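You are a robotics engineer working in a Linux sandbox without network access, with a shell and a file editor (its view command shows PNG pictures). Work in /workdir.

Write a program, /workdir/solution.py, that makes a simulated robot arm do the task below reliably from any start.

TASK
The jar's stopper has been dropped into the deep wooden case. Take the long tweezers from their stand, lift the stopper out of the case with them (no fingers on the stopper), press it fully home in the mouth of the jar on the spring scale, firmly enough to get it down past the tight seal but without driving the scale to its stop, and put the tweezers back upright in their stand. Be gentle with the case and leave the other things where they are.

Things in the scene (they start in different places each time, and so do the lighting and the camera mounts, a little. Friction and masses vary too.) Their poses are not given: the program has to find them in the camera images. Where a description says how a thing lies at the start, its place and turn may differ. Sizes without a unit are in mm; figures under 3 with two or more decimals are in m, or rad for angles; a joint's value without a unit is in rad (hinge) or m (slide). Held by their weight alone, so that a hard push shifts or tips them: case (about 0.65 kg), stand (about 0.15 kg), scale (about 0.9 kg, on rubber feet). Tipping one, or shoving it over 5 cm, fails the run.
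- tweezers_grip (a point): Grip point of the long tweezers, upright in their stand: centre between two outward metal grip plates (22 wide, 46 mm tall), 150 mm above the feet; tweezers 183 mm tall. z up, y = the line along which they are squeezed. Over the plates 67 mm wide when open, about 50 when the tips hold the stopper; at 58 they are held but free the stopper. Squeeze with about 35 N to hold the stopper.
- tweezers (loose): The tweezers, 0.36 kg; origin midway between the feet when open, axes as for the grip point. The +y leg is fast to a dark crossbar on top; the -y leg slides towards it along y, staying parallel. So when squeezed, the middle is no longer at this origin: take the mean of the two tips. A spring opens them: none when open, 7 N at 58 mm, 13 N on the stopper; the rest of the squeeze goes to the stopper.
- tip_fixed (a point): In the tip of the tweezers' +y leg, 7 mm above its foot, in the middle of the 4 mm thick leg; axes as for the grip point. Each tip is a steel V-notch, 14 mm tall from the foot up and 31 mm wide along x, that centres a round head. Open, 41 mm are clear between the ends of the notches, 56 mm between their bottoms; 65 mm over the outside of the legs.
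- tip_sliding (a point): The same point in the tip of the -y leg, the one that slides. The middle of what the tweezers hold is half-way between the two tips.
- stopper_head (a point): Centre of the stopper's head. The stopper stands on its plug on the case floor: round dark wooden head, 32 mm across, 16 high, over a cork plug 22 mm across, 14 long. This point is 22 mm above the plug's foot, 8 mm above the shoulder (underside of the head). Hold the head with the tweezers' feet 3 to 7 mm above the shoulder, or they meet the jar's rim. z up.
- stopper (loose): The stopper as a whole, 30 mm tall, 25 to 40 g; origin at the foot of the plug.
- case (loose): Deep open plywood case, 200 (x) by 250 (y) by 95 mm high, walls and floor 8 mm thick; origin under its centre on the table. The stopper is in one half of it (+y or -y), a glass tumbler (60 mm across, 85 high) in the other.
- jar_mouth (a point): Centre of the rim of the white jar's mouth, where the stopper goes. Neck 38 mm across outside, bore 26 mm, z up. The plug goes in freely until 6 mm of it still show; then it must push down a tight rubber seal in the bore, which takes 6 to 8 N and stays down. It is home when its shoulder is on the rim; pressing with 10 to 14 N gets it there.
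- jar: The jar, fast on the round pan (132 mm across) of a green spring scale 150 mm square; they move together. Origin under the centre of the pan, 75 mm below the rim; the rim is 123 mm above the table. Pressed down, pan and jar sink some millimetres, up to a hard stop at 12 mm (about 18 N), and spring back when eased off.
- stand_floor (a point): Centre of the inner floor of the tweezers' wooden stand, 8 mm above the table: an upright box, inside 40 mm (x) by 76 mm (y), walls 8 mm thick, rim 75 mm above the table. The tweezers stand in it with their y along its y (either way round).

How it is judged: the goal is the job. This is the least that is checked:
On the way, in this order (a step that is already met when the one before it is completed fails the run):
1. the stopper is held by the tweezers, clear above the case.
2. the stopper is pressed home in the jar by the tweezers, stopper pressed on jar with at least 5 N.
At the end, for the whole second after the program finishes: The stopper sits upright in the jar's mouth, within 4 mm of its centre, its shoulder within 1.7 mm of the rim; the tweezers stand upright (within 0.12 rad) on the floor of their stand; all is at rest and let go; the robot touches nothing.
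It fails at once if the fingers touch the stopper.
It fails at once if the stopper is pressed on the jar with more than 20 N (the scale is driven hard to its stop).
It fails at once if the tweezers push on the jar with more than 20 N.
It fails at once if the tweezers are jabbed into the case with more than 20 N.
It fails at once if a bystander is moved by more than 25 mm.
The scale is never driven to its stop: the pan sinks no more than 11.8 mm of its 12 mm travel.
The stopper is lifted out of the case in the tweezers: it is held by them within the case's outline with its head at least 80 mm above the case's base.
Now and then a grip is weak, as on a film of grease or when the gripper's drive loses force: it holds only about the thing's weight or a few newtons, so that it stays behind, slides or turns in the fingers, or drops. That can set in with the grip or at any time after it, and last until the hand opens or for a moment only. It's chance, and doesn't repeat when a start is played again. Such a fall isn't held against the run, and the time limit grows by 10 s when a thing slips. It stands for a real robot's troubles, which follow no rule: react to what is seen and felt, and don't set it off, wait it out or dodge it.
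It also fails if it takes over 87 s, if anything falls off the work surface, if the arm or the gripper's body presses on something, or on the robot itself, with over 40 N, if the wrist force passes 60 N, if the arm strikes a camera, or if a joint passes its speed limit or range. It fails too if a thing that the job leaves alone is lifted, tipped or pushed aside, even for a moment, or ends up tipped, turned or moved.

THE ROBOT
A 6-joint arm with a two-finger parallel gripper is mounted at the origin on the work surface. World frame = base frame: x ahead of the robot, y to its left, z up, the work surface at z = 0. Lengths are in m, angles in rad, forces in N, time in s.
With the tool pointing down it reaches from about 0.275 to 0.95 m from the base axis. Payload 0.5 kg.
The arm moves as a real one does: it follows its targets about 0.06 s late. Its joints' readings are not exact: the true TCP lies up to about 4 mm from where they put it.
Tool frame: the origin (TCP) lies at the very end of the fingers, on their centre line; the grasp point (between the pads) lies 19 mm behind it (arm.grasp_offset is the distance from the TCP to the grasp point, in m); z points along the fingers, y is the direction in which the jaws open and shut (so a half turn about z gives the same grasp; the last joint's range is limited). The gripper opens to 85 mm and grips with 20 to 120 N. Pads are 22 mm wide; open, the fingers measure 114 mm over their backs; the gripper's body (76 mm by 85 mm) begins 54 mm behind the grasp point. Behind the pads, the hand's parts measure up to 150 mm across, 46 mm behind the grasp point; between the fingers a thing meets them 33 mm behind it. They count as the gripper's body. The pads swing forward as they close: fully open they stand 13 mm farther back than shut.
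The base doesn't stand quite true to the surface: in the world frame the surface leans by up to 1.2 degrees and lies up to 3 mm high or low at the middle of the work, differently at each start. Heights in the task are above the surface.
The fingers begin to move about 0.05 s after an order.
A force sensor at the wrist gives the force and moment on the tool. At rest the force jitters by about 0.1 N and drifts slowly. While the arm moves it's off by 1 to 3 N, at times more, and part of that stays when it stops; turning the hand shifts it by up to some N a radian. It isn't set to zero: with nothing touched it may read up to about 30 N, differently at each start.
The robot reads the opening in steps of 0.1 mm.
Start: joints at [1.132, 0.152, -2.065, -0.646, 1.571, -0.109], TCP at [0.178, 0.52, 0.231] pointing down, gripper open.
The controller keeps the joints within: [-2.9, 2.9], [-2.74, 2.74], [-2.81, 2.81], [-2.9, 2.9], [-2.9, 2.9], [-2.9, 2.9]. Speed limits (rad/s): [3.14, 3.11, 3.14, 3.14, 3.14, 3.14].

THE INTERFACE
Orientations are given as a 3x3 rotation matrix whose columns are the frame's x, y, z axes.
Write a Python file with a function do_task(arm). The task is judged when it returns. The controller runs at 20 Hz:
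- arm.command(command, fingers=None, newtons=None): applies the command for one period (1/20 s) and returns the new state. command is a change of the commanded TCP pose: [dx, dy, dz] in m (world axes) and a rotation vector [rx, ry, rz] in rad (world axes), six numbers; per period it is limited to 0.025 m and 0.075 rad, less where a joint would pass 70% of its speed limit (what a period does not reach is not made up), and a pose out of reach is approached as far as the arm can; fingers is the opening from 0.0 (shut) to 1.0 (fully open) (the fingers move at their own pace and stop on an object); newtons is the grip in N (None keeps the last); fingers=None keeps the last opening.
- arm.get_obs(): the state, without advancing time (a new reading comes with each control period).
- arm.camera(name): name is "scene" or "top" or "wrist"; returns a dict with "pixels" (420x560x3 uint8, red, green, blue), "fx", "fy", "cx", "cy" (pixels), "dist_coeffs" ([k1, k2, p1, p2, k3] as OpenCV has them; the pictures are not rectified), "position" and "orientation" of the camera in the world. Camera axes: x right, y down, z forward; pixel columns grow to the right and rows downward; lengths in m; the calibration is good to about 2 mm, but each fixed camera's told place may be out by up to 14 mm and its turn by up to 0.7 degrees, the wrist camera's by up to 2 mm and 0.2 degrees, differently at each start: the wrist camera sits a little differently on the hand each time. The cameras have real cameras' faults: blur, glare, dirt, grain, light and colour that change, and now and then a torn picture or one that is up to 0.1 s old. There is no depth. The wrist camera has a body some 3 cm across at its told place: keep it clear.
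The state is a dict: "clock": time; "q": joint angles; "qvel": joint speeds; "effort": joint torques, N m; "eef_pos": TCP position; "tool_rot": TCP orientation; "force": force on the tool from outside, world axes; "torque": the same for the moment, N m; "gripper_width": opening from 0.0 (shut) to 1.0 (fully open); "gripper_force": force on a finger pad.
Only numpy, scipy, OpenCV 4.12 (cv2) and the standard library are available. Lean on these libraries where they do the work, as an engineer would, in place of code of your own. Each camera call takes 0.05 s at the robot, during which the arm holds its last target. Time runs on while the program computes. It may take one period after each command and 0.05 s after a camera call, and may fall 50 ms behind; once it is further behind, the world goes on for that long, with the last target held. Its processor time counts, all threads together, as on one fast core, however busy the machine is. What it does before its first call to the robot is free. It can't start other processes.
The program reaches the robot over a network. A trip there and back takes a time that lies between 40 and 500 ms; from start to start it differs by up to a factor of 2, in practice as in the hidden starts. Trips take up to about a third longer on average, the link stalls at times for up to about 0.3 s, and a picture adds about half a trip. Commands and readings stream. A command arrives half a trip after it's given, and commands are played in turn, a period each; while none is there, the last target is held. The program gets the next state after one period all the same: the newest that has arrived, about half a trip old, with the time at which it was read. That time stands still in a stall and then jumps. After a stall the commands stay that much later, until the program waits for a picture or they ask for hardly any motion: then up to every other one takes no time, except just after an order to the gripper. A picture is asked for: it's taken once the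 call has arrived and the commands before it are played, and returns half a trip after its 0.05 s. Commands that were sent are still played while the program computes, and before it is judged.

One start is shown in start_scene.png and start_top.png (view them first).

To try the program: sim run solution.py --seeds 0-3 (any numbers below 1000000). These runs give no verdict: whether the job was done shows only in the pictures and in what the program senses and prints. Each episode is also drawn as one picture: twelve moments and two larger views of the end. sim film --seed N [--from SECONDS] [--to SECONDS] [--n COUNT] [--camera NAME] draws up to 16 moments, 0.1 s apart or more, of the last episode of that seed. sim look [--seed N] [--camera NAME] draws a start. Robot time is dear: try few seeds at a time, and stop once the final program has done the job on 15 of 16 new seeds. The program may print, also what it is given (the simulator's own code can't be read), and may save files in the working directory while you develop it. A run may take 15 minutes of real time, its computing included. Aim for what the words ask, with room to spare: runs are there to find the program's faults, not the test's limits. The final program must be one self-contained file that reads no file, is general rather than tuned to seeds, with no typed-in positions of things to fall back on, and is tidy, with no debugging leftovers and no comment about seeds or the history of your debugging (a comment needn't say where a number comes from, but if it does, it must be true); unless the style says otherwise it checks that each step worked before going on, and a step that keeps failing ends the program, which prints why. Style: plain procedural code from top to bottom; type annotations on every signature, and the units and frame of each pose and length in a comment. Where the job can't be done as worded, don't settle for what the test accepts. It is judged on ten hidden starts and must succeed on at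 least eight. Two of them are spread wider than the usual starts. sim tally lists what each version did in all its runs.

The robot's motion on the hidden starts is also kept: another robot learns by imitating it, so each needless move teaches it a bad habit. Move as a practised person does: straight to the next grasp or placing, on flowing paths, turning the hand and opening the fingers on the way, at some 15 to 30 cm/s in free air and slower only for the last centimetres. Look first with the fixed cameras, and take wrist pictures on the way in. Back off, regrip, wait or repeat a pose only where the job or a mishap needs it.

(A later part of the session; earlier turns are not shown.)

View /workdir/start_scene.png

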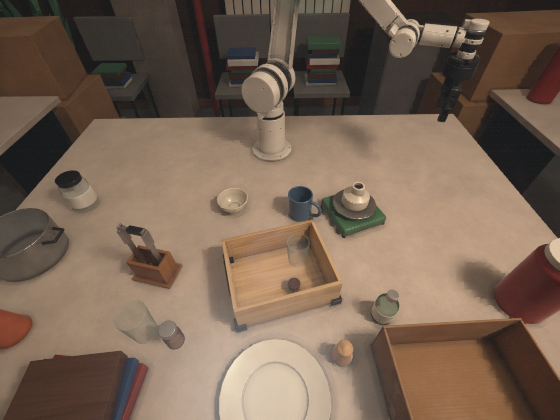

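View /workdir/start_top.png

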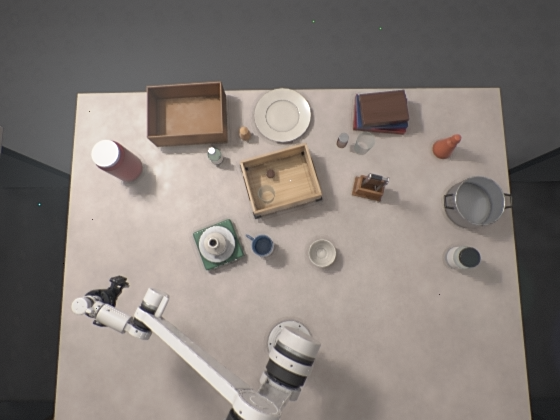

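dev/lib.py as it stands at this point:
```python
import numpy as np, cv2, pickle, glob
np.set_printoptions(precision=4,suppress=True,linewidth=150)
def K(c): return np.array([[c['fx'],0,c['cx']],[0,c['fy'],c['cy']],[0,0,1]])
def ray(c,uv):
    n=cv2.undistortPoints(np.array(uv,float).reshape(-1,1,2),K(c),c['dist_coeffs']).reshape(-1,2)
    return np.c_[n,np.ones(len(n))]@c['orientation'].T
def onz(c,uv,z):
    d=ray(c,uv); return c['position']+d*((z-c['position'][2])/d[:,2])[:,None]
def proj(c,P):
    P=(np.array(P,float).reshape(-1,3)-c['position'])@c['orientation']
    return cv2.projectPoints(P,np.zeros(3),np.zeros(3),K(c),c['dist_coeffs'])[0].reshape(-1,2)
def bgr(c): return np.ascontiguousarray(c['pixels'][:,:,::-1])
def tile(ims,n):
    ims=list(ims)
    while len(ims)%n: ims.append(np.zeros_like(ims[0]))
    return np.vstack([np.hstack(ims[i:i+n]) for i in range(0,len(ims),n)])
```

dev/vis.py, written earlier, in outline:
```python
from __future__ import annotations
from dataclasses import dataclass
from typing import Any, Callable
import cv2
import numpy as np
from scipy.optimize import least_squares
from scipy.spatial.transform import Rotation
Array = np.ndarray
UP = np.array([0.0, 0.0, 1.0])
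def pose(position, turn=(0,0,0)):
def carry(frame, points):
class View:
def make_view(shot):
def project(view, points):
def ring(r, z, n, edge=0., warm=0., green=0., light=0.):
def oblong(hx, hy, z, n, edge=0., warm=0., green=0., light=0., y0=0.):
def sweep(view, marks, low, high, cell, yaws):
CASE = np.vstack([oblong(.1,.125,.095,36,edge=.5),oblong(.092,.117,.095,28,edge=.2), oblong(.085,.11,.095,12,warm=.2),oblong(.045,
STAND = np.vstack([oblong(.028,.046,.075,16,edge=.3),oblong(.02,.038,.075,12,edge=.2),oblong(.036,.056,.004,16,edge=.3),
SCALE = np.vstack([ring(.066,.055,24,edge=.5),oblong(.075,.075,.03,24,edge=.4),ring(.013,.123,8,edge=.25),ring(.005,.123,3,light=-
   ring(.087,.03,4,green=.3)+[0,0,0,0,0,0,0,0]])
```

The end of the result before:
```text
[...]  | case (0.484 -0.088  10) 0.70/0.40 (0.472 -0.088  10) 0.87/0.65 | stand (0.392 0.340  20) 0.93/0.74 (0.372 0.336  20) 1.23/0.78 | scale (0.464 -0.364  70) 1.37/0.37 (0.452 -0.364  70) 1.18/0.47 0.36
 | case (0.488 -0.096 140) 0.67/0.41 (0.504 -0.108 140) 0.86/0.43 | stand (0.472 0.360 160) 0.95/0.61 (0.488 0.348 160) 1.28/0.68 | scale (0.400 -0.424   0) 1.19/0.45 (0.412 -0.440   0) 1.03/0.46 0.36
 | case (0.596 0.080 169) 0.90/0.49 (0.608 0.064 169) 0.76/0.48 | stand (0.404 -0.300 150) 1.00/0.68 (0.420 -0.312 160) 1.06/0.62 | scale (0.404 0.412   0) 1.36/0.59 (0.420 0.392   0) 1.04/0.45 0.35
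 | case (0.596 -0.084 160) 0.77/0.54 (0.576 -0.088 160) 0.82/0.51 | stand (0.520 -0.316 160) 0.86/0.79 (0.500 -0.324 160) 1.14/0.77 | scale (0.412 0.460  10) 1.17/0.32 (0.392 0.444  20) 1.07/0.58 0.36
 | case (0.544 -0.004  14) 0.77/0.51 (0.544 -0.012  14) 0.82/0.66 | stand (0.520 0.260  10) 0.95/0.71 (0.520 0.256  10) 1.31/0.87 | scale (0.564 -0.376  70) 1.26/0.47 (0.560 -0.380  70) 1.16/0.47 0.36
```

```bash
cd /workdir/dev; cat >> vis.py <<'E'

def stroke(a, b, step):
    a, b = np.array(a, float), np.array(b, float)
    length = np.linalg.norm(b - a); n = max(1, round(length / step))
    t = (np.arange(n) + 0.5)[:, None] / n
    return np.c_[a + t * (b - a), np.tile((b - a) / length, (n, 1)), np.zeros(n)]

def frame_edges(hx, hy, z, step):
    c = [(hx, hy, z), (-hx, hy, z), (-hx, -hy, z), (hx, -hy, z)]
    return np.vstack([stroke(c[i - 1], c[i], step) for i in range(4)])

def circle_edges(r, z, n, shade=0):
    a = np.arange(n) * 2 * np.pi / n
    return np.c_[r * np.cos(a), r * np.sin(a), np.full(n, z), -np.sin(a), np.cos(a), np.zeros(n), np.full(n, shade)]

def block(x, y, z, yaw=0.):
    lim = np.array([x, y, z], float)
    return pose(lim.mean(1), yaw * UP), np.abs(lim[:, 1] - lim[:, 0]) / 2

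def placed(frame, blocks):
    return [(frame @ f, h) for f, h in blocks]

def tweezers_blocks(width):
    h = width / 2; out = [block((-.007, .007), (h - .043, h - .006), (.021, .033))]
    for s in (-1, 1):
        out += [block((-.011, .011), (s * (h - .005), s * h), (-.023, .023)), block((-.007, .007), (s * (h - .0055), s * (h - .0015)), (-.145, .033))]
        for e in (-1, 1):
            out.append((pose((e * .0077, s * (h - .0088), -.143), -e * s * .52 * UP), np.array([.0085, .0013, .007])))
    return out

def block_edges(blocks, eye, step):
    rows = []
    for frame, half in blocks:
        local = carry(np.linalg.inv(frame), eye)
        for axis in range(3):
            u, v = (axis + 1) % 3, (axis + 2) % 3
            for su in (-1, 1):
                for sv in (-1, 1):
                    if (su * local[u] > half[u]) != (sv * local[v] > half[v]):
                        ends = np.zeros((2, 3)); ends[:, axis] = -half[axis], half[axis]; ends[:, u], ends[:, v] = su * half[u], sv * half[v]
                        rows.append(stroke(*carry(frame, ends), step * (2.5 if half[axis] > .05 else 1)))
    return np.vstack(rows)

def hidden(points, eye, blocks, margin):
    out = np.zeros(len(points), bool)
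    for frame, half in blocks:
        back = np.linalg.inv(frame); start = carry(back, eye); run = carry(back, points) - start + 1e-12
        t = (np.array([-1, 1])[:, None, None] * (half + margin) - start) / run
        enter, leave = t.min(0).max(1), t.max(0).min(1)
        out |= (enter < leave) & (enter < 1) & (leave > 0)
    return out

DBG=[]
def fit(view, edges, guess, sigma, own=(), others=(), reaches=(4, 2.5, 1.5)):
    world = carry(guess, edges[:, :3]); uv = project(view, world)
    keep = ~hidden(world, view.eye, placed(guess, own), -0.0003) & ~hidden(world, view.eye, others, 0.002)
    keep &= (uv > 8).all(1) & (uv < np.array(view.image.shape[1::-1]) - 8).all(1)
    edges = edges[keep]
    if len(edges) < 10: return guess, 0.
    sigma = np.array(sigma); x = np.zeros(6)
    at = lambda x: guess @ pose(x[:3] * sigma[:3], x[3:] * sigma[3:])
    for reach in reaches:
        uv = project(view, carry(at(x), edges[:, :3]))
        along = project(view, carry(at(x), edges[:, :3] + 0.001 * edges[:, 3:6])) - uv
        normal = along[:, ::-1] * [-1, 1] / np.linalg.norm(along, axis=1, keepdims=True)
        steps = np.arange(-reach - 1, reach + 1.01, 0.5)
        line = cv2.remap(view.image, (uv[:, None] + steps[:, None] * normal[:, None]).astype(np.float32), None, cv2.INTER_LINEAR)
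        line = np.exp(line)
        slope = (line[:, 2:] - line[:, :-2]) / line.mean(1, keepdims=True)
        strength = np.linalg.norm(slope, axis=2) * (edges[:, 6:] * slope.sum(2) >= 0)
        peaks = (strength[:, 1:-1] >= strength[:, :-2]) & (strength[:, 1:-1] > strength[:, 2:])
        k = (peaks * strength[:, 1:-1] * np.exp(-0.5 * (steps[2:-2] / reach) ** 2)).argmax(1)
        row = np.arange(len(k)); a, b, c = (strength[row, k + i] for i in range(3))
        found = peaks[row, k] & (b > 0.025)
        offset = steps[k + 2] + np.clip(0.25 * (c - a) / np.maximum(2 * b - a - c, 1e-6), -0.25, 0.25)
        target = uv + offset[:, None] * normal
        miss = lambda x: ((project(view, carry(at(x), edges[:, :3])) - target) * normal).sum(1)
        trust = found * b / (b + 0.08)
        for scale in (reach / 2, reach / 4):
            weight = trust / np.sqrt(1 + (miss(x) / scale) ** 2) / 1.0
            x = least_squares(lambda x: np.r_[miss(x) * weight, x], x, method="lm", max_nfev=14).x
    good = found & (np.abs(miss(x)) < 1)
    DBG.append((project(view, carry(at(x), edges[:, :3])), target, good))
    return at(x), good.mean()

def best(scores, low, cell, yaws, z=0.):
    k, i, j = np.unravel_index(scores.argmax(), scores.shape)
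    return pose((low[0] + i * cell, low[1] + j * cell, z), yaws[k] * UP), float(scores.max())

def yaw_of(f): return np.arctan2(f[1,0]-f[0,1],f[0,0]+f[1,1])

def seek(view, marks, near, span, cell, turn=0., step=1.):
    lifted = marks + np.r_[0, 0, near[2, 3], np.zeros(5)]
    yaws = yaw_of(near) + np.arange(-turn, turn + step / 2, step)
    low = near[:2, 3] - span
    return best(sweep(view, lifted, low, low + 2 * span, cell, yaws), low, cell, yaws, near[2, 3])

def walls(hx, hy, height):
    return [block((s * hx, s * (hx - .008)), (-hy, hy), (0, height)) for s in (-1, 1)] + [block((-hx, hx), (s * hy, s * (hy - .008)), (0, height)) for s in (-1, 1)]

STAND_NEAR = np.vstack([oblong(.028,.046,.075,40,edge=.4),oblong(.02,.038,.075,32,edge=.3),oblong(.036,.056,.004,40,edge=.4),oblong(.024,.042,.075,16,warm=.2),oblong(.055,.075,.004,12,warm=-.1)])
STAND_EDGES = np.vstack([frame_edges(.028,.046,.075,.003),frame_edges(.02,.038,.075,.003),frame_edges(.036,.056,.004,.005)])
BAR = np.vstack([oblong(.007,.0183,.033,24,edge=.5,y0=.009),oblong(.003,.014,.033,12,light=-.4,y0=.009),oblong(.002,.006,.033,4,light=.25,y0=-.019),oblong(.007,.0325,.033,16,edge=.2)])
CASE_NEAR = np.vstack([oblong(.1,.125,.095,60,edge=.5),oblong(.092,.117,.095,60,edge=.4),oblong(.092,.117,.008,30,edge=.2),oblong(.096,.121,.095,24,light=.1)])
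CASE_EDGES = np.vstack([frame_edges(.1,.125,.095,.007),frame_edges(.092,.117,.095,.007)])
SCALE_NEAR = np.vstack([ring(.066,.055,40,edge=.5),ring(.013,.123,16,edge=.4),ring(.007,.123,6,light=-.3),ring(.0165,.123,8,light=.3)])
LEAN=.012
def stopper_edges(frame, eye):
    e = circle_edges(.016, .030, 48, 1)
    toward = carry(np.linalg.inv(frame), eye)[:2] - e[:, :2]
    e[(toward * e[:, :2]).sum(1) > 0, 2] = .014
    return e
def bore_edges(frame, eye):
    e = circle_edges(.013, .123, 40, 1)
    toward = carry(np.linalg.inv(frame), eye)[:2] - e[:, :2]
    e[(toward * e[:, :2]).sum(1) < 0, 2] = .117
    return e
def hand_blocks(tool, width):
    return placed(tool, [block((-.016, .016), (s * width / 2, s * .075), (-.06, .002)) for s in (-1, 1)] + [block((-.03, .03), (-.09, .09), (-.1, -.05))])
E
cat > t3.py <<'E'
from lib import *
from vis import *
import time
p,l=pickle.load(open('data/p1.pkl','rb'));p2,l=pickle.load(open('data/p2.pkl','rb'))
A={'1'+t:(c,o) for t,c,o in p};A.update({t:(c,o) for t,c,o in p2})
ims=[]
def show(c,x0=160,y0=40,w=280,h=320,f=2):
    im=cv2.undistort(bgr(c),K(c),c['dist_coeffs']);im=cv2.resize(im[y0:y0+h,x0:x0+w],(560,640),interpolation=cv2.INTER_CUBIC);f=560/w
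    for uv,tg,g in DBG:
        for u,k in zip(uv,g): cv2.circle(im,tuple(np.round((u-[x0,y0]+.5)*f-.5).astype(int)),1,(0,200,0) if k else (0,0,255),-1)
    DBG.clear();ims.append(im)
def s(F): return '%s %s'%(np.round(F[:3,3]*1e3,1),np.round(Rotation.from_matrix(F[:3,:3]).as_rotvec(),3))
def tool(o):
    T=np.eye(4);T[:3,:3]=o['tool_rot'];T[:3,3]=o['eef_pos'];return T
for n in ['1tw','1tw2','1tw3','1tw4','tw','end']:
    c,o=A[n];t0=time.process_time();v=make_view(c);H=hand_blocks(tool(o),.085)
    st,sc=seek(v,STAND_NEAR,pose((.39,-.37,0),.1*UP),.035,.001,.24,.04)
    st,q=fit(v,STAND_EDGES,st,[.003,.003,.005,LEAN,LEAN,.03],walls(.028,.046,.075),H+placed(st@pose((0,0,.158)),tweezers_blocks(.067)))
    tw,sc2=max((seek(v,BAR,st@pose((0,0,.158),a*UP),.009,.0005,.12,.04) for a in (0,np.pi)),key=lambda r:r[1])
    B=tweezers_blocks(.067)
    tw,q2=fit(v,block_edges(B,carry(np.linalg.inv(tw),v.eye),.003),tw,[.002,.002,.001,LEAN,LEAN,.03],B,H+placed(st,walls(.028,.046,.075)))
    print(n,s(st),'%.2f %.2f'%(sc,q),s(tw),'%.2f %.2f'%(sc2,q2),'%.2f'%(time.process_time()-t0));show(c)
nom=pose((0,0,-.013),(np.pi,0,0))
for n in ['closed','up','case','case2','case3','lift','jar','off','stand']:
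    c,o=A[n];v=make_view(c);w=o['gripper_width']*.085;T=tool(o);B=tweezers_blocks(w);tw=T@nom
    tw,q2=fit(v,block_edges(B,carry(np.linalg.inv(tw),v.eye),.003),tw,[.002,.002,.002,.004,.02,.004],B,[],(6,4,2.5,1.5))
    rel=np.linalg.inv(T@nom)@tw;print(n,s(rel),'%.2f'%q2,'feet',carry(rel,np.array([0,0,-.15]))*1e3)
    H=hand_blocks(T,w)+placed(tw,B)
    if n.startswith('case'):
        t0=time.process_time()
        ca,sc=seek(v,CASE_NEAR,pose((.5,-.03,0),.04*UP),.035,.0015,.1,.02)
        ca,q=fit(v,CASE_EDGES,ca,[.003,.003,.005,LEAN,LEAN,.02],[],H)
        sp,sc2=seek(v,STOPPER+[0,0,-.008,0,0,0,0,0],pose((.53,-.09,ca[2,3]+.008)),.03,.001)
        sp[2,3]=carry(ca,carry(np.linalg.inv(ca),sp[:3,3])*[1,1,0]+.008*UP)[2]
        sp,q2=fit(v,stopper_edges(sp,v.eye),sp,[.003,.003,.0003,.001,.001,.001],[],H)
        print('   ',s(ca),'%.2f %.2f'%(sc,q),s(sp),'%.2f %.2f'%(sc2,q2),'%.2f'%(time.process_time()-t0))
    if n in('lift','jar'):
        sp=tw@pose((0,0,-.17));sp,q2=fit(v,stopper_edges(sp,v.eye),sp,[.003,.003,.001,.001,.001,.001],[],placed(tw,B[1:3]+B[5:7]))
        print('    held',carry(np.linalg.inv(tw),sp[:3,3])*1e3,q2)
    if n in('up','case','jar'): show(c,*((160,60,280,320) if n!='case' else (0,0,367,420)))
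for n in ['1jar','1jar2','jar']:
    c,o=A[n];v=make_view(c)
    ja,sc=seek(v,SCALE_NEAR,pose((.44,.26,0)),.035,.001)
    ja,q=fit(v,circle_edges(.066,.055,90),ja,[.003,.003,.006,.001,.001,.001])
    jb,q2=fit(v,bore_edges(ja,v.eye),ja,[.002,.002,.0003,.001,.001,.001])
    print(n,s(ja),'%.2f %.2f'%(sc,q),s(jb),q2);show(c,*((160,60,280,320) if n!='jar' else (130,40,210,240)))
cv2.imwrite('../m.png',tile(ims,4))
E
python3 t3.py
```

View /workdir/m.png

```text
1tw [ 400.9 -386.2    0.5] [ 0.003 -0.015  0.189] 0.75 0.96 [ 400.1 -386.5  158.8] [0.003 0.001 0.192] 0.75 0.70 0.11
1tw2 [ 401.5 -386.1    1. ] [ 0.001 -0.017  0.189] 0.83 0.93 [ 400.8 -386.4  159.1] [0.003 0.001 0.191] 0.77 0.71 0.12
1tw3 [ 408.7 -384.5    5.3] [-0.016 -0.003  0.188] 0.61 0.61 [ 400.9 -386.   162.6] [0.003 0.005 0.191] 0.80 0.65 0.08
1tw4 [ 401.5 -386.2    1.4] [ 0.005 -0.01   0.194] 1.03 0.89 [ 402.  -386.7  159.6] [ 0.003 -0.001  0.167] 0.82 0.77 0.08
tw [ 401.8 -386.2    2.6] [-0.005 -0.017  0.189] 0.86 0.98 [ 401.3 -386.3  160.6] [0.002 0.004 0.187] 0.78 0.75 0.08
end [ 401.7 -386.2    2.7] [-0.005 -0.016  0.191] 0.79 0.97 [ 404.  -386.3  160.7] [0.001 0.003 0.189] 0.77 0.72 0.10
closed [ 0.9  0.2 -0.5] [ 0.004  0.011 -0.   ] 0.62 feet [  -0.6756    0.8023 -150.4845]
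up [ 0.9  0.5 -0.5] [ 0.005  0.017 -0.   ] 0.67 feet [  -1.6306    1.1377 -150.4862]
case [ 0.9  0.3 -0.4] [0.004 0.015 0.001] 0.60 feet [  -1.3925    0.8777 -150.3901]
    [496.7 -37.1  -0.2] [-0.001  0.     0.029] 0.37 0.27 [535.4 -97.    7.8] [-0.  0.  0.] 1.02 0.96 0.07
case2 [ 1.1  0.2 -0.3] [0.005 0.016 0.   ] 0.61 feet [  -1.346     0.9723 -150.245 ]
    [496.7 -37.4  -0. ] [0.001 0.    0.021] 0.38 0.27 [535.6 -96.9   7.9] [-0.  0.  0.] 1.34 0.88 0.07
case3 [ 1.1  0.3 -0.3] [ 0.005  0.014 -0.   ] 0.66 feet [  -0.9689    0.9621 -150.2948]
    [501.  -34.2   0.8] [-0.001 -0.001 -0.028] 0.28 0.78 [536.  -96.7   8.8] [-0.  0. -0.] 1.13 0.89 0.07
lift [ 1.8  0.1 -1.2] [0.004 0.021 0.   ] 0.57 feet [  -1.3388    0.8079 -151.189 ]
    held [  -1.2022    0.1146 -170.2646] 0.6875
jar [ 1.9  0.  -0. ] [0.005 0.018 0.   ] 0.50 feet [  -0.8704    0.7228 -150.0137]
    held [  -1.2372    0.3214 -170.2093] 0.8125
off [ 1.3  0.2 -0.2] [ 0.002 -0.01   0.   ] 0.63 feet [   2.8291    0.4128 -150.1928]
stand [1.5 0.1 0.1] [ 0.003 -0.007  0.001] 0.66 feet [   2.5305    0.5046 -149.8822]
1jar [436.1 252.5   0.1] [ 0. -0. -0.] 1.19 0.99 [434.8 251.1   0.1] [ 0. -0.  0.] 0.625
1jar2 [436.3 253.8   1.7] [ 0. -0.  0.] 1.16 0.91 [435.6 253.2   1.6] [ 0. -0.  0.] 0.525
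jar [435.7 252.9   1.4] [ 0. -0. -0.] 1.13 0.88 [434.3 252.7   1.4] [ 0. -0.  0.] 0.65
```

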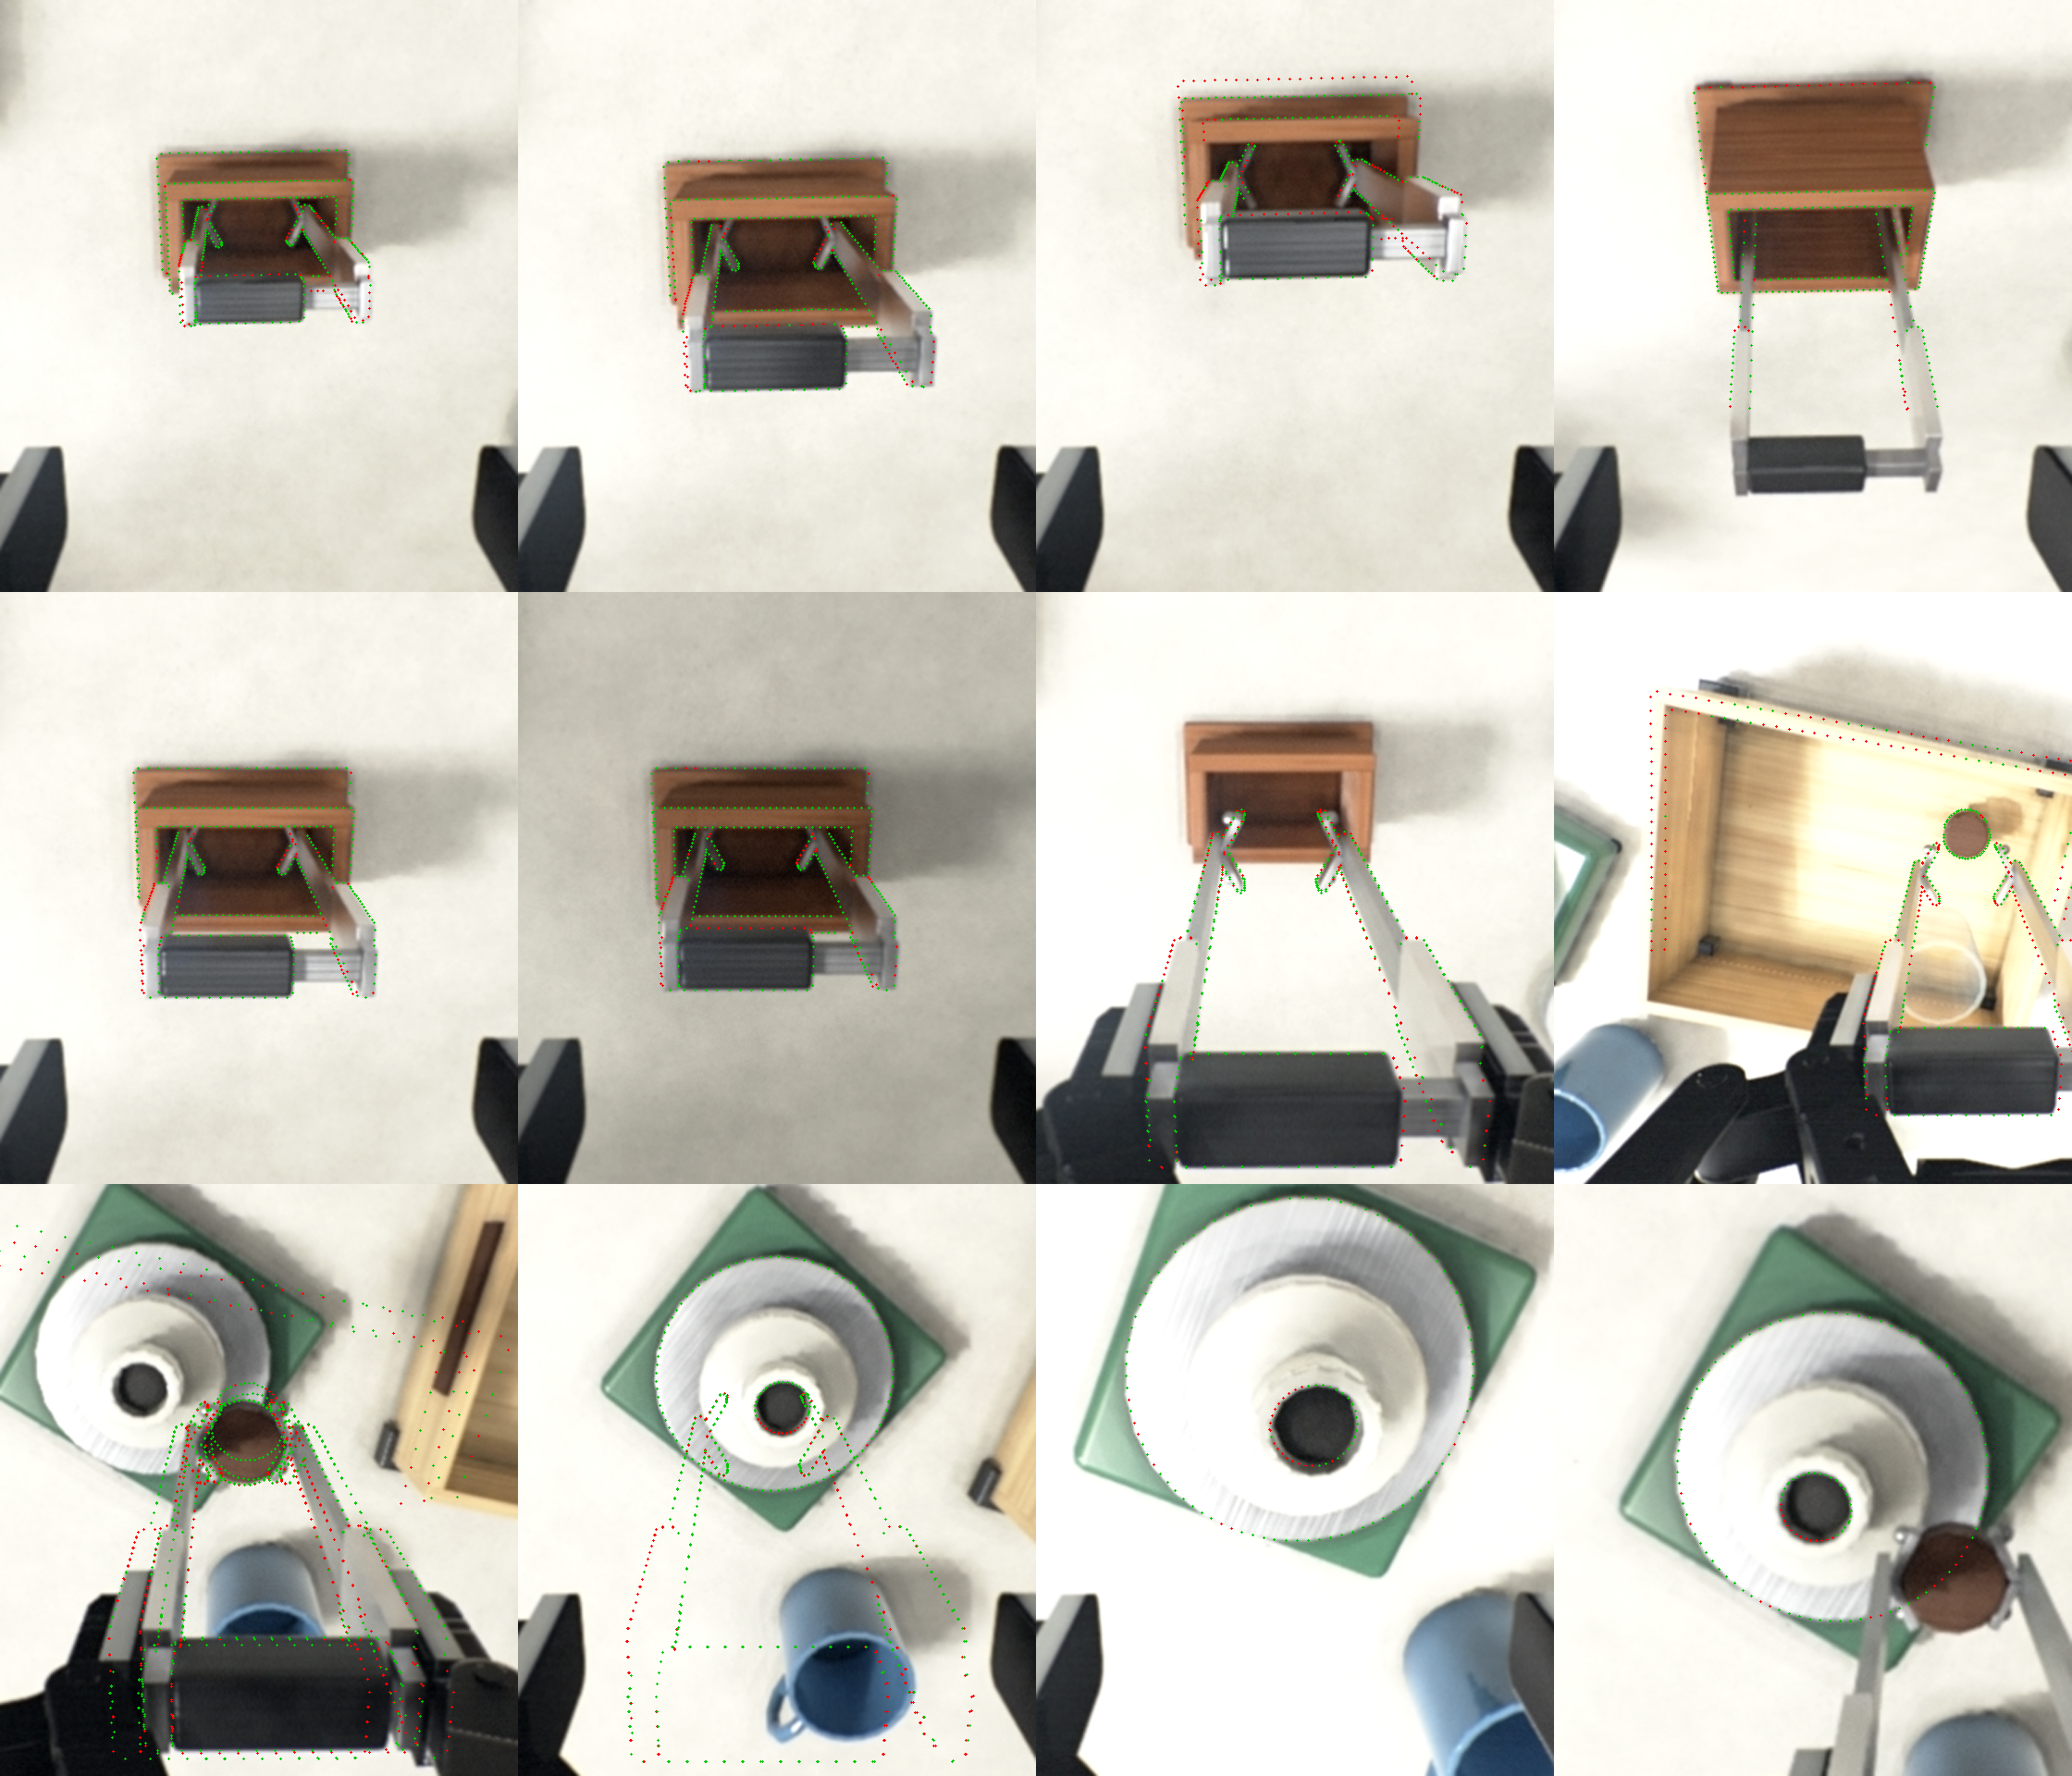

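```bash
cd /workdir/dev; cat > t4.py <<'E'
from lib import *
from vis import *
p2,l=pickle.load(open('data/p2.pkl','rb'));A={t:(c,o) for t,c,o in p2}
def tool(o):
    T=np.eye(4);T[:3,:3]=o['tool_rot'];T[:3,3]=o['eef_pos'];return T
ims=[]
for n in('up','lift'):
    c,o=A[n];v=make_view(c);w=o['gripper_width']*.085;T=tool(o);B=tweezers_blocks(w);tw=T@pose((0,0,-.013),(np.pi,0,0))
    tw,q2=fit(v,block_edges(B,carry(np.linalg.inv(tw),v.eye),.001),tw,[.002,.002,.002,.004,.02,.004],B,[],(6,4,2.5,1.5))
    x0,y0,w,h,f=200,170,210,210,5
    im=cv2.undistort(bgr(c),K(c),c['dist_coeffs']);im=cv2.resize(im[y0:y0+h,x0:x0+w],None,fx=f,fy=f,interpolation=cv2.INTER_CUBIC)
    uv,tg,g=DBG[-1]
    for u,k in zip(uv,g): cv2.circle(im,tuple(np.round((u-[x0,y0]+.5)*f-.5).astype(int)),1,(0,200,0) if k else (0,0,255),-1)
    ims.append(im)
cv2.imwrite('../m.png',tile(ims,2))
c,o=A['case'];v=make_view(c)
yaws=np.arange(-.1,.1,.02);S=sweep(v,CASE_NEAR,np.array([.465,-.065]),np.array([.535,.005]),.0015,yaws);print(np.c_[yaws,S.max((1,2))])
E
python3 t4.py
```

View /workdir/m.png

```text
[[-0.1     0.2741]
 [-0.08    0.3248]
 [-0.06    0.3481]
 [-0.04    0.3386]
 [-0.02    0.3493]
 [ 0.      0.3576]
 [ 0.02    0.3614]
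 [ 0.04    0.3732]
 [ 0.06    0.3498]
 [ 0.08    0.3136]]
```

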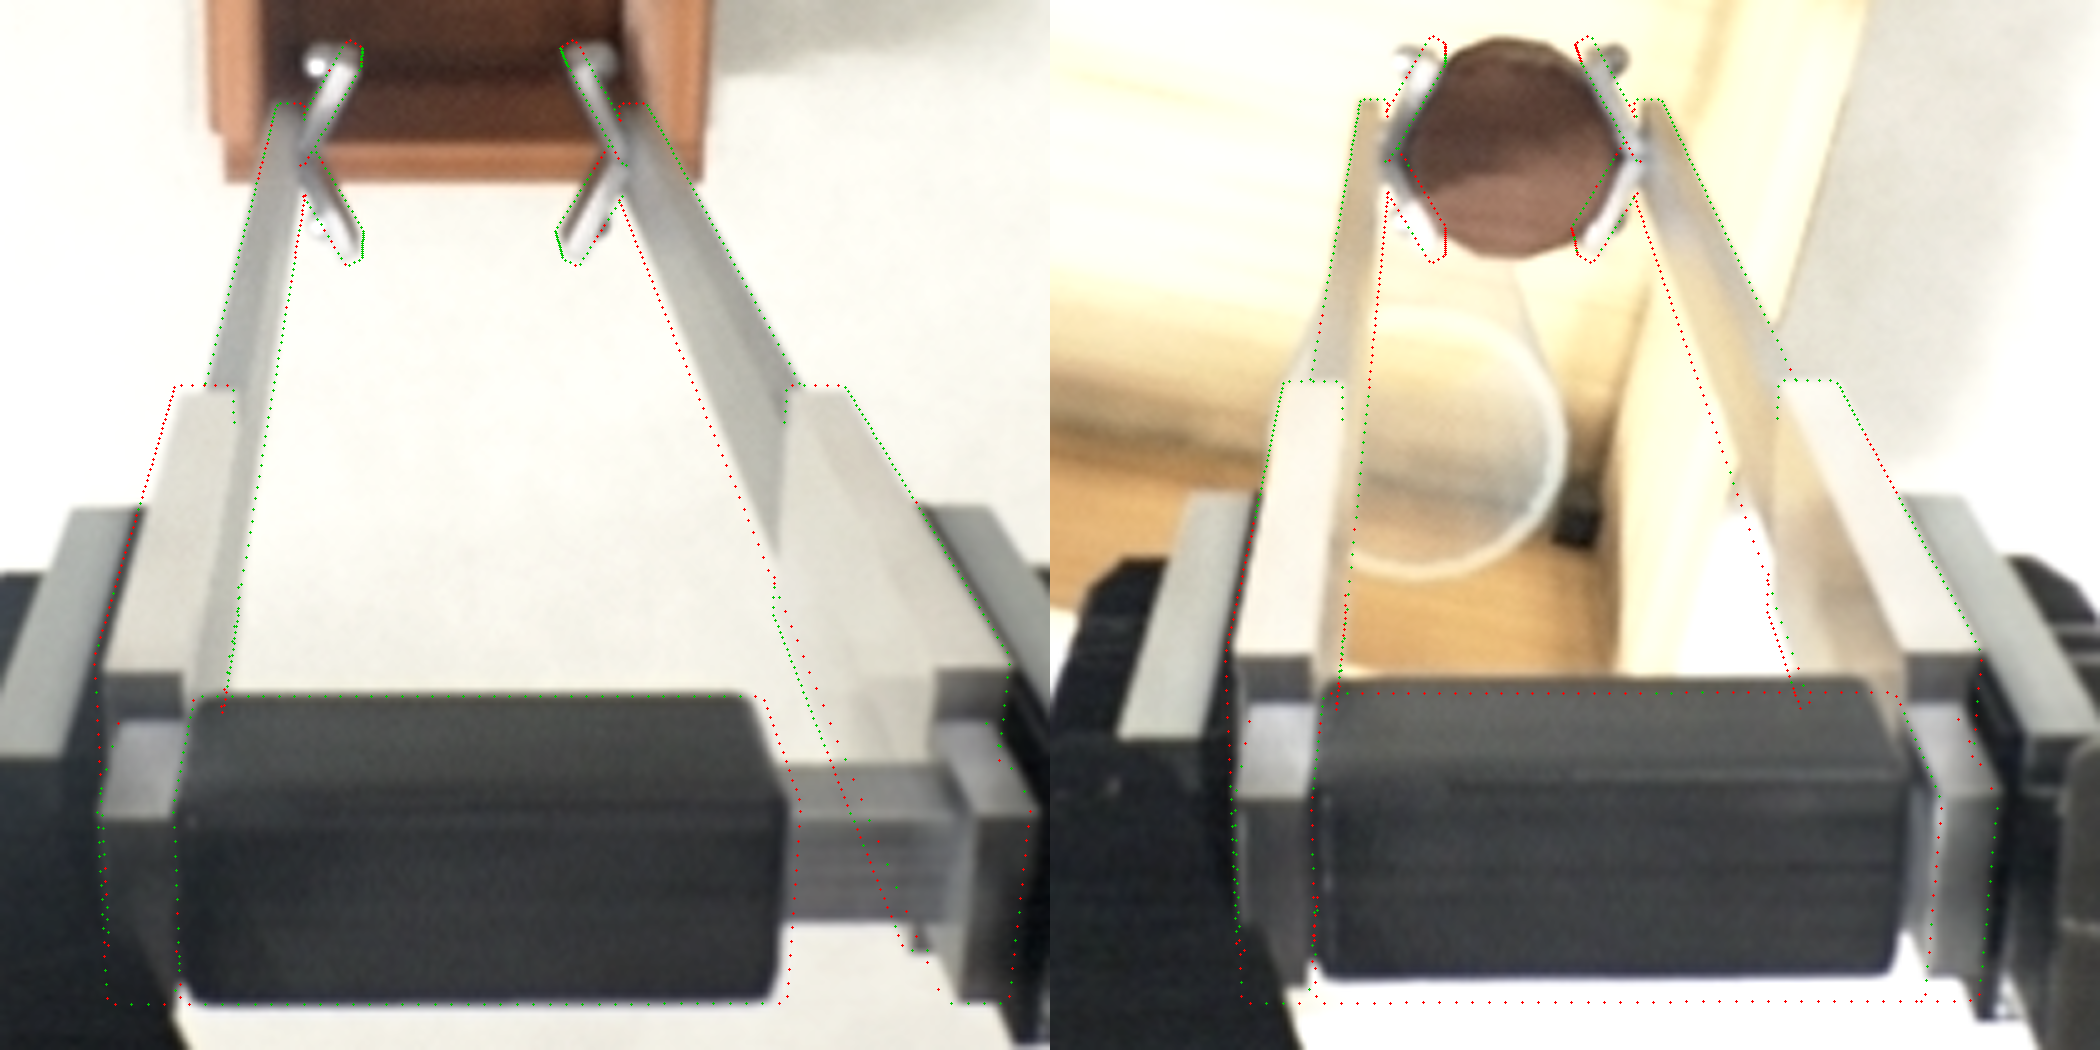

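```bash
cd /workdir/dev; cat > t5.py <<'E'
from lib import *
from scipy.optimize import least_squares
p1,l1=pickle.load(open('data/p1.pkl','rb'));p2,l2=pickle.load(open('data/p2.pkl','rb'))
L=l1+l2
Q=np.array([o['q'] for _,o in L]);P=np.array([o['eef_pos'] for _,o in L])
def fk(q,x):
    q=np.atleast_2d(q);a=q[:,1];b=q[:,1]-q[:,2];c=b+q[:,3]
    r=x[0]-x[1]*np.sin(a)+x[2]*np.sin(b)*0;
    r=x[0]+x[1]*np.sin(a)+x[2]*np.sin(b)+x[3]*np.sin(c)+x[4]*np.cos(c)
    z=x[5]+x[1]*np.cos(a)+x[2]*np.cos(b)+x[3]*np.cos(c)-x[4]*np.sin(c)
    t=x[6]+x[7]*np.cos(q[:,4])
    return np.c_[r*np.cos(q[:,0])-t*np.sin(q[:,0]),r*np.sin(q[:,0])+t*np.cos(q[:,0]),z]
r=least_squares(lambda x:(fk(Q,x)-P).ravel(),np.full(8,.1));print(r.x,np.abs(r.fun).max());x=r.x
prev=None
T=np.array([o['clock'] for _,o in l2])
for k,(pc,o) in enumerate(l2):
    if 4.2<o['clock']<7.4 or 14<o['clock']<16.8 or 19.6<o['clock']<20.7:
        pc=.4*l2[k-2][0]+.6*l2[k-3][0]
        q=least_squares(lambda q:(fk(np.r_[q,np.pi/2-q[1]+q[2],np.pi/2,0],x)[0]-pc),o['q'][:3]).x
        qq=np.r_[q,np.pi/2-q[1]+q[2],np.pi/2,q[0]-.188]
        print('%.2f'%o['clock'],np.round((qq-o['q'])*1e3,1),np.round(o['qvel'],2))
E
python3 t5.py
```

```text
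[ 0.0297  0.4368  0.4099  0.1237  0.2085  0.2549  0.06   -0.2133] 0.0036911253159622737
4.23 [-0.1  1.9  1.  -0.6 -1.4 -0.2] [ 0.    0.04 -0.   -0.03 -0.   -0.  ]
4.28 [-0.1  1.  -0.5  1.5 -1.4 -0.2] [ 0.    0.09  0.   -0.18 -0.   -0.  ]
4.33 [-0.1  0.8 -2.9  3.5 -1.5 -0.2] [-0.    0.12 -0.04 -0.25  0.01 -0.  ]
4.38 [-0.1 -1.9 -2.5  8.4 -1.6 -0.2] [ 0.    0.17 -0.12 -0.28  0.    0.  ]
4.43 [-0.1 -3.7 -0.8 10.1 -1.6 -0.2] [-0.    0.21 -0.16 -0.31  0.   -0.  ]
4.47 [-0.1 -3.5 -0.1  8.4 -1.6 -0.2] [ 0.    0.23 -0.16 -0.34 -0.   -0.  ]
4.53 [-0.1 -4.7  1.   8.9 -1.6 -0.2] [-0.    0.24 -0.15 -0.37 -0.   -0.  ]
4.58 [-0.1 -5.5  1.4  9.4 -1.6 -0.2] [-0.    0.25 -0.14 -0.38  0.   -0.  ]
4.62 [-0.1 -6.   1.4  9.7 -1.6 -0.2] [-0.    0.26 -0.13 -0.39 -0.   -0.  ]
4.68 [-0.1 -8.6  2.3 12.8 -1.6 -0.2] [-0.    0.26 -0.12 -0.38  0.   -0.  ]
4.72 [-0.1 -6.6  1.1  9.2 -1.6 -0.2] [ 0.    0.26 -0.12 -0.37  0.    0.  ]
4.78 [-0.1 -8.7  1.8 11.4 -1.6 -0.2] [-0.    0.25 -0.1  -0.34  0.   -0.  ]
4.83 [-0.1 -8.4  1.4 10.2 -1.6 -0.2] [-0.    0.23 -0.09 -0.3   0.   -0.  ]
4.88 [-0.1 -6.1  0.5  6.5 -1.6 -0.2] [ 0.    0.2  -0.08 -0.27  0.   -0.  ]
4.93 [-0.1 -6.7  1.   7.2 -1.6 -0.2] [ 0.    0.16 -0.06 -0.21 -0.    0.  ]
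4.98 [-0.1 -5.2  0.9  5.2 -1.6 -0.2] [-0.    0.11 -0.04 -0.14 -0.    0.  ]
5.03 [-0.1 -3.3  0.8  2.7 -1.6 -0.2] [-0.    0.05 -0.03 -0.07  0.    0.  ]
5.08 [-0.1 -1.3  0.5  0.4 -1.6 -0.2] [ 0.   -0.   -0.01 -0.02  0.   -0.  ]
5.13 [-0.1 -0.3  0.3 -0.1 -1.6 -0.2] [ 0.    0.    0.   -0.01 -0.   -0.  ]
5.18 [-0.1 -0.3  0.3  0.  -1.6 -0.2] [ 0. -0. -0.  0. -0. -0.]
5.35 [-0.1 -0.3  0.3  0.  -1.6 -0.2] [ 0.  0.  0. -0.  0.  0.]
5.40 [-0.1 -0.3  0.3  0.  -1.6 -0.2] [-0. -0. -0. -0.  0. -0.]
5.44 [-0.1 -0.3  0.3  0.2 -1.6 -0.2] [ 0.  0.  0. -0.  0. -0.]
5.50 [-0.1 -0.3  0.3  0.2 -1.6 -0.2] [-0. -0.  0. -0. -0.  0.]
5.55 [-0.1 -0.1  0.1  0.8 -2.  -0.3] [ 0.   -0.01  0.03 -0.05  0.02  0.01]
5.59 [-0.1  0.6 -0.2  4.5 -2.3 -0.3] [-0.   -0.02 -0.01 -0.06 -0.   -0.  ]
5.64 [-0.1  1.3  0.1  5.  -2.1 -0.3] [-0. -0. -0. -0. -0. -0.]
5.69 [-0.1  1.4  0.   5.  -2.1 -0.3] [-0. -0.  0.  0.  0.  0.]
5.75 [-0.1  1.4  0.   5.  -2.1 -0.3] [-0. -0. -0.  0.  0. -0.]
5.80 [-0.1  1.4  0.   5.  -2.1 -0.3] [-0. -0. -0.  0. -0. -0.]
5.84 [-0.1  1.4  0.   5.  -2.1 -0.3] [0. 0. 0. 0. 0. 0.]
5.89 [-0.1  1.4  0.   5.  -2.1 -0.3] [-0.  0.  0.  0. -0.  0.]
5.95 [-0.1  1.4  0.   5.  -2.1 -0.3] [ 0.  0.  0.  0.  0. -0.]
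5.99 [-0.1  1.4  0.   5.  -2.1 -0.3] [ 0. -0. -0. -0. -0.  0.]
6.04 [-0.1  1.4  0.   5.  -2.1 -0.3] [-0. -0. -0. -0.  0.  0.]
6.21 [-0.1  1.4  0.   5.  -2.1 -0.3] [ 0.  0. -0. -0. -0. -0.]
6.26 [-0.1  1.4  0.1  5.  -2.1 -0.3] [ 0.   -0.01 -0.    0.   -0.    0.  ]
6.32 [-0.1  2.   0.5  2.3 -2.1 -0.3] [ 0.   -0.06 -0.    0.17  0.   -0.  ]
6.37 [-0.1  2.9  2.  -5.6 -2.2 -0.3] [-0.   -0.14 -0.    0.32 -0.01 -0.  ]
6.41 [-0.1  2.5  4.5 -8.7 -2.2 -0.3] [ 0.   -0.22  0.    0.33  0.    0.  ]
6.46 [ -0.1   4.    6.8 -11.2  -2.2  -0.3] [ 0.   -0.29  0.06  0.38  0.   -0.  ]
6.52 [ -0.1   8.7   6.  -16.5  -2.1  -0.3] [ 0.   -0.34  0.13  0.45  0.    0.  ]
6.57 [ -0.1  10.6   4.7 -18.1  -2.2  -0.3] [ 0.   -0.37  0.17  0.5  -0.    0.  ]
6.62 [ -0.1  12.    3.3 -19.4  -2.2  -0.3] [-0.   -0.38  0.19  0.54 -0.    0.  ]
6.66 [ -0.1   9.7   3.9 -15.7  -2.2  -0.3] [-0.   -0.38  0.21  0.57  0.    0.  ]
6.71 [ -0.1  10.2   3.2 -16.   -2.2  -0.3] [ 0.   -0.37  0.22  0.58 -0.   -0.  ]
6.76 [ -0.1  10.3   2.6 -16.   -2.2  -0.3] [-0.   -0.35  0.23  0.58 -0.   -0.  ]
6.82 [ -0.1  12.9   0.3 -20.3  -2.2  -0.3] [-0.   -0.33  0.24  0.56 -0.    0.  ]
6.87 [ -0.1  12.3  -0.  -19.3  -2.2  -0.3] [ 0.   -0.3   0.24  0.53  0.    0.  ]
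6.92 [ -0.1  11.5  -0.  -17.8  -2.2  -0.3] [-0.   -0.27  0.23  0.48 -0.   -0.  ]
6.96 [ -0.1   8.6   2.  -12.3  -2.2  -0.3] [ 0.   -0.23  0.22  0.44 -0.    0.  ]
7.02 [ -0.1   9.3   0.8 -13.5  -2.2  -0.3] [ 0.   -0.19  0.19  0.37 -0.    0.  ]
7.07 [ -0.1   8.    1.6 -10.7  -2.2  -0.3] [-0.   -0.14  0.16  0.29 -0.    0.  ]
7.12 [-0.1  6.6  2.6 -7.6 -2.2 -0.3] [ 0.   -0.1   0.12  0.2   0.    0.  ]
7.17 [-0.1  4.9  3.2 -4.1 -2.2 -0.3] [-0.   -0.05  0.08  0.1   0.   -0.  ]
7.22 [-0.1  3.2  3.6 -0.7 -2.2 -0.3] [-0.    0.    0.03  0.02 -0.    0.  ]
7.26 [-0.1  2.4  3.7  0.3 -2.2 -0.3] [ 0.    0.    0.01  0.01  0.   -0.  ]
7.32 [-0.1  2.4  3.7 -0.2 -2.2 -0.3] [ 0.  0.  0.  0. -0. -0.]
14.03 [-16.8   7.2   1.8  -1.   -0.4 -20.6] [ 0.69 -0.23 -0.18  0.05  0.    0.67]
14.08 [-23.5   8.4   2.4  -1.5  -0.4 -27.1] [ 0.71 -0.2  -0.15  0.05  0.    0.68]
14.13 [-24.1   7.5   1.4  -1.4  -0.4 -27.4] [ 0.72 -0.17 -0.12  0.05  0.    0.69]
14.18 [-24.3   6.5   0.3  -1.3  -0.4 -27.3] [ 0.72 -0.13 -0.08  0.05 -0.    0.69]
14.23 [-24.2   5.4  -0.8  -1.1  -0.4 -26.8] [ 0.7  -0.1  -0.05  0.04 -0.    0.68]
14.28 [-18.    3.7  -2.   -0.6  -0.4 -20.3] [ 0.68 -0.07 -0.03  0.04 -0.    0.66]
14.33 [-22.7   3.1  -2.7  -0.7  -0.4 -24.5] [ 0.64 -0.03 -0.    0.03 -0.    0.62]
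14.38 [-16.4   2.   -3.2  -0.2  -0.5 -17.8] [ 0.6  -0.01  0.    0.02 -0.    0.58]
14.43 [-15.1   1.3  -2.7   0.   -0.5 -16.1] [ 0.55  0.   -0.    0.03 -0.    0.53]
14.48 [-17.6   1.4  -1.5  -0.2  -0.5 -18.1] [0.47 0.   0.   0.02 0.   0.45]
14.53 [-15.2   2.3   0.2  -0.   -0.5 -15.1] [ 0.39  0.   -0.    0.01 -0.    0.38]
14.57 [-9.8  3.5  2.1  0.1 -0.5 -9.3] [ 0.32  0.    0.01  0.01 -0.    0.3 ]
14.63 [-9.3  4.8  2.9 -0.1 -0.5 -8.4] [ 0.21  0.    0.03  0.01 -0.    0.2 ]
14.68 [-5.9  5.6  2.6  0.2 -0.5 -4.6] [ 0.1   0.01  0.04 -0.   -0.    0.1 ]
14.72 [-2.5  5.6  2.1  0.4 -0.5 -1.3] [ 0.03  0.02  0.03  0.   -0.    0.03]
14.78 [-1.1  4.7  1.1  0.4  0.1 -0.7] [-0.    0.02  0.01  0.   -0.01  0.01]
14.83 [-1.1  3.7  0.6  0.4  0.2 -0.9] [ 0.    0.02  0.01  0.   -0.    0.  ]
14.99 [-1.1  1.5  0.   0.4  0.2 -1. ] [-0.    0.01  0.   -0.    0.    0.  ]
15.05 [-1.1  0.9 -0.3  0.4  0.2 -1.8] [ 0.    0.02  0.01  0.   -0.    0.03]
15.10 [-1.9 -0.2 -0.8 -0.1  1.1 -4.4] [ 0.07  0.06  0.02 -0.   -0.    0.09]
15.15 [-3.6 -1.6 -1.2  0.2  1.  -7.3] [ 0.16  0.12  0.02 -0.12  0.    0.16]
15.20 [-5.6 -3.2 -1.6  2.7  1.  -9.2] [ 0.22  0.17  0.03 -0.16 -0.    0.21]
15.25 [ -7.5  -5.1  -2.1   4.4   1.  -10.5] [ 0.26  0.21  0.04 -0.17 -0.    0.24]
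15.30 [ -9.   -6.8  -2.5   5.2   1.  -11. ] [ 0.28  0.23  0.05 -0.17  0.    0.25]
15.35 [ -9.9  -8.2  -2.7   5.5   0.9 -10.9] [ 0.27  0.23  0.05 -0.17  0.    0.25]
15.39 [-8.1 -7.  -2.3  4.   0.9 -8.2] [ 0.25  0.22  0.05 -0.16 -0.    0.23]
15.44 [-7.9 -7.2 -2.2  3.6  0.9 -7.1] [ 0.21  0.19  0.05 -0.13 -0.    0.19]
15.49 [-7.  -6.6 -2.1  2.8  0.9 -5.5] [ 0.16  0.14  0.04 -0.09 -0.    0.14]
15.54 [-5.6 -5.5 -1.8  1.8  0.9 -3.5] [ 0.09  0.08  0.02 -0.05 -0.    0.08]
15.59 [-3.8 -3.8 -1.3  0.6  0.9 -1.6] [ 0.02  0.01  0.01 -0.01 -0.    0.02]
15.64 [-2.8 -2.7 -1.1  0.2  1.  -1. ] [ 0.   -0.   -0.   -0.01  0.    0.01]
15.69 [-2.8 -2.7 -1.1  0.4  1.  -1.1] [ 0.  0. -0.  0.  0. -0.]
15.87 [-2.8 -2.7 -1.1  0.4  1.  -1.1] [ 0. -0. -0. -0. -0. -0.]
15.93 [-2.8 -2.7 -1.1  0.7  0.9 -1.1] [-0.   -0.    0.   -0.02 -0.   -0.  ]
15.97 [-2.8 -2.5 -1.4  1.6  0.9 -1.1] [-0.   -0.    0.   -0.03 -0.    0.  ]
16.02 [-2.8 -1.8 -2.2  1.4  0.9 -1.1] [-0.   -0.    0.   -0.03 -0.    0.  ]
16.07 [-2.8 -1.2 -3.   1.6  0.9 -1.1] [-0.    0.   -0.   -0.03 -0.   -0.  ]
16.12 [-2.8 -0.6 -3.8  1.4  1.  -1.1] [-0.    0.    0.   -0.03  0.   -0.  ]
16.18 [-2.8  0.  -4.6  1.6  1.  -1.1] [-0.   -0.    0.   -0.03  0.    0.  ]
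16.22 [-2.8  0.7 -5.2  1.5  1.  -1.1] [-0.    0.   -0.01 -0.03  0.   -0.  ]
16.27 [-2.8  1.3 -4.7  1.8  1.  -1.1] [ 0.    0.   -0.03 -0.03 -0.    0.  ]
16.32 [-2.7  1.9 -3.8  1.6  0.9 -1.1] [-0.    0.   -0.04 -0.02 -0.    0.  ]
16.38 [-2.3  2.6 -2.7  1.5  1.  -1.1] [-0.01  0.   -0.04 -0.02  0.    0.  ]
16.40 [-2.1  3.2 -2.7  0.8  1.  -1.1] [-0.01 -0.   -0.03 -0.03  0.    0.  ]
16.40 [-2.1  3.9 -3.5 -0.6  1.  -1.1] [-0.01 -0.   -0.03 -0.03  0.    0.  ]
16.52 [-1.5  3.6 -1.4  1.3  1.  -1.1] [-0.    0.02 -0.01 -0.01  0.   -0.  ]
16.57 [-1.3  3.3 -1.5  0.5  1.  -1.1] [-0.    0.02 -0.01 -0.02 -0.   -0.  ]
16.62 [-1.2  2.9 -1.7  0.2  1.  -1.1] [-0.    0.02 -0.02 -0.03  0.    0.  ]
16.67 [-1.1  2.3 -1.6  0.3  1.  -1.1] [-0.    0.03 -0.02 -0.03  0.    0.  ]
16.73 [-1.   1.6 -1.3  0.4  0.8 -1.1] [-0.    0.02 -0.02 -0.03  0.01  0.  ]
16.77 [-1.   1.3 -1.3  0.2  0.7 -1.1] [-0.    0.02 -0.02 -0.03 -0.   -0.  ]
19.78 [-0.8  1.2 -2.4  1.3  0.7 -1.1] [-0. -0. -0.  0. -0. -0.]
19.84 [-0.8  1.2 -2.4  1.3  0.7 -1.1] [ 0. -0. -0.  0.  0.  0.]
19.89 [-0.8  1.1 -2.3  1.5  0.7 -1.1] [-0. -0.  0.  0. -0.  0.]
19.94 [-0.8  0.7 -1.9  2.3  0.7 -1.1] [-0. -0.  0. -0.  0.  0.]
19.98 [-0.8 -0.1 -1.2  3.9  0.7 -1.1] [ 0. -0.  0.  0.  0.  0.]
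20.04 [-0.8 -1.2 -0.2  4.7  0.6 -1.1] [0.   0.   0.   0.03 0.   0.  ]
20.08 [-0.8 -2.5  1.   6.   0.4 -1.1] [-0.   -0.    0.    0.03  0.    0.  ]
20.14 [-0.8 -3.8  1.7  6.6  0.3 -1.1] [ 0.   -0.01  0.02  0.04  0.    0.  ]
20.19 [-0.8 -4.5  1.7  6.9  0.3 -1.1] [-0.   -0.01  0.03  0.05  0.    0.  ]
20.24 [-0.8 -4.9  1.9  7.   0.3 -1.1] [ 0.   -0.02  0.02  0.04 -0.    0.  ]
20.28 [-0.8 -5.3  2.3  7.5  0.3 -1.1] [ 0.   -0.02  0.01  0.03 -0.   -0.  ]
20.34 [-0.8 -5.4  2.6  7.8  0.3 -1.1] [ 0.   -0.01  0.01  0.01 -0.    0.  ]
20.39 [-0.8 -5.6  3.   8.3  0.3 -1.1] [-0. -0.  0.  0.  0.  0.]
20.43 [-0.8 -5.8  3.1  8.5  0.3 -1.1] [ 0.  0.  0.  0. -0. -0.]
20.49 [-0.8 -5.8  3.1  8.5  0.3 -1.1] [ 0. -0. -0. -0. -0. -0.]
20.66 [-0.8 -5.8  3.1  8.5  0.3 -1.1] [ 0. -0.  0.  0. -0.  0.]
```

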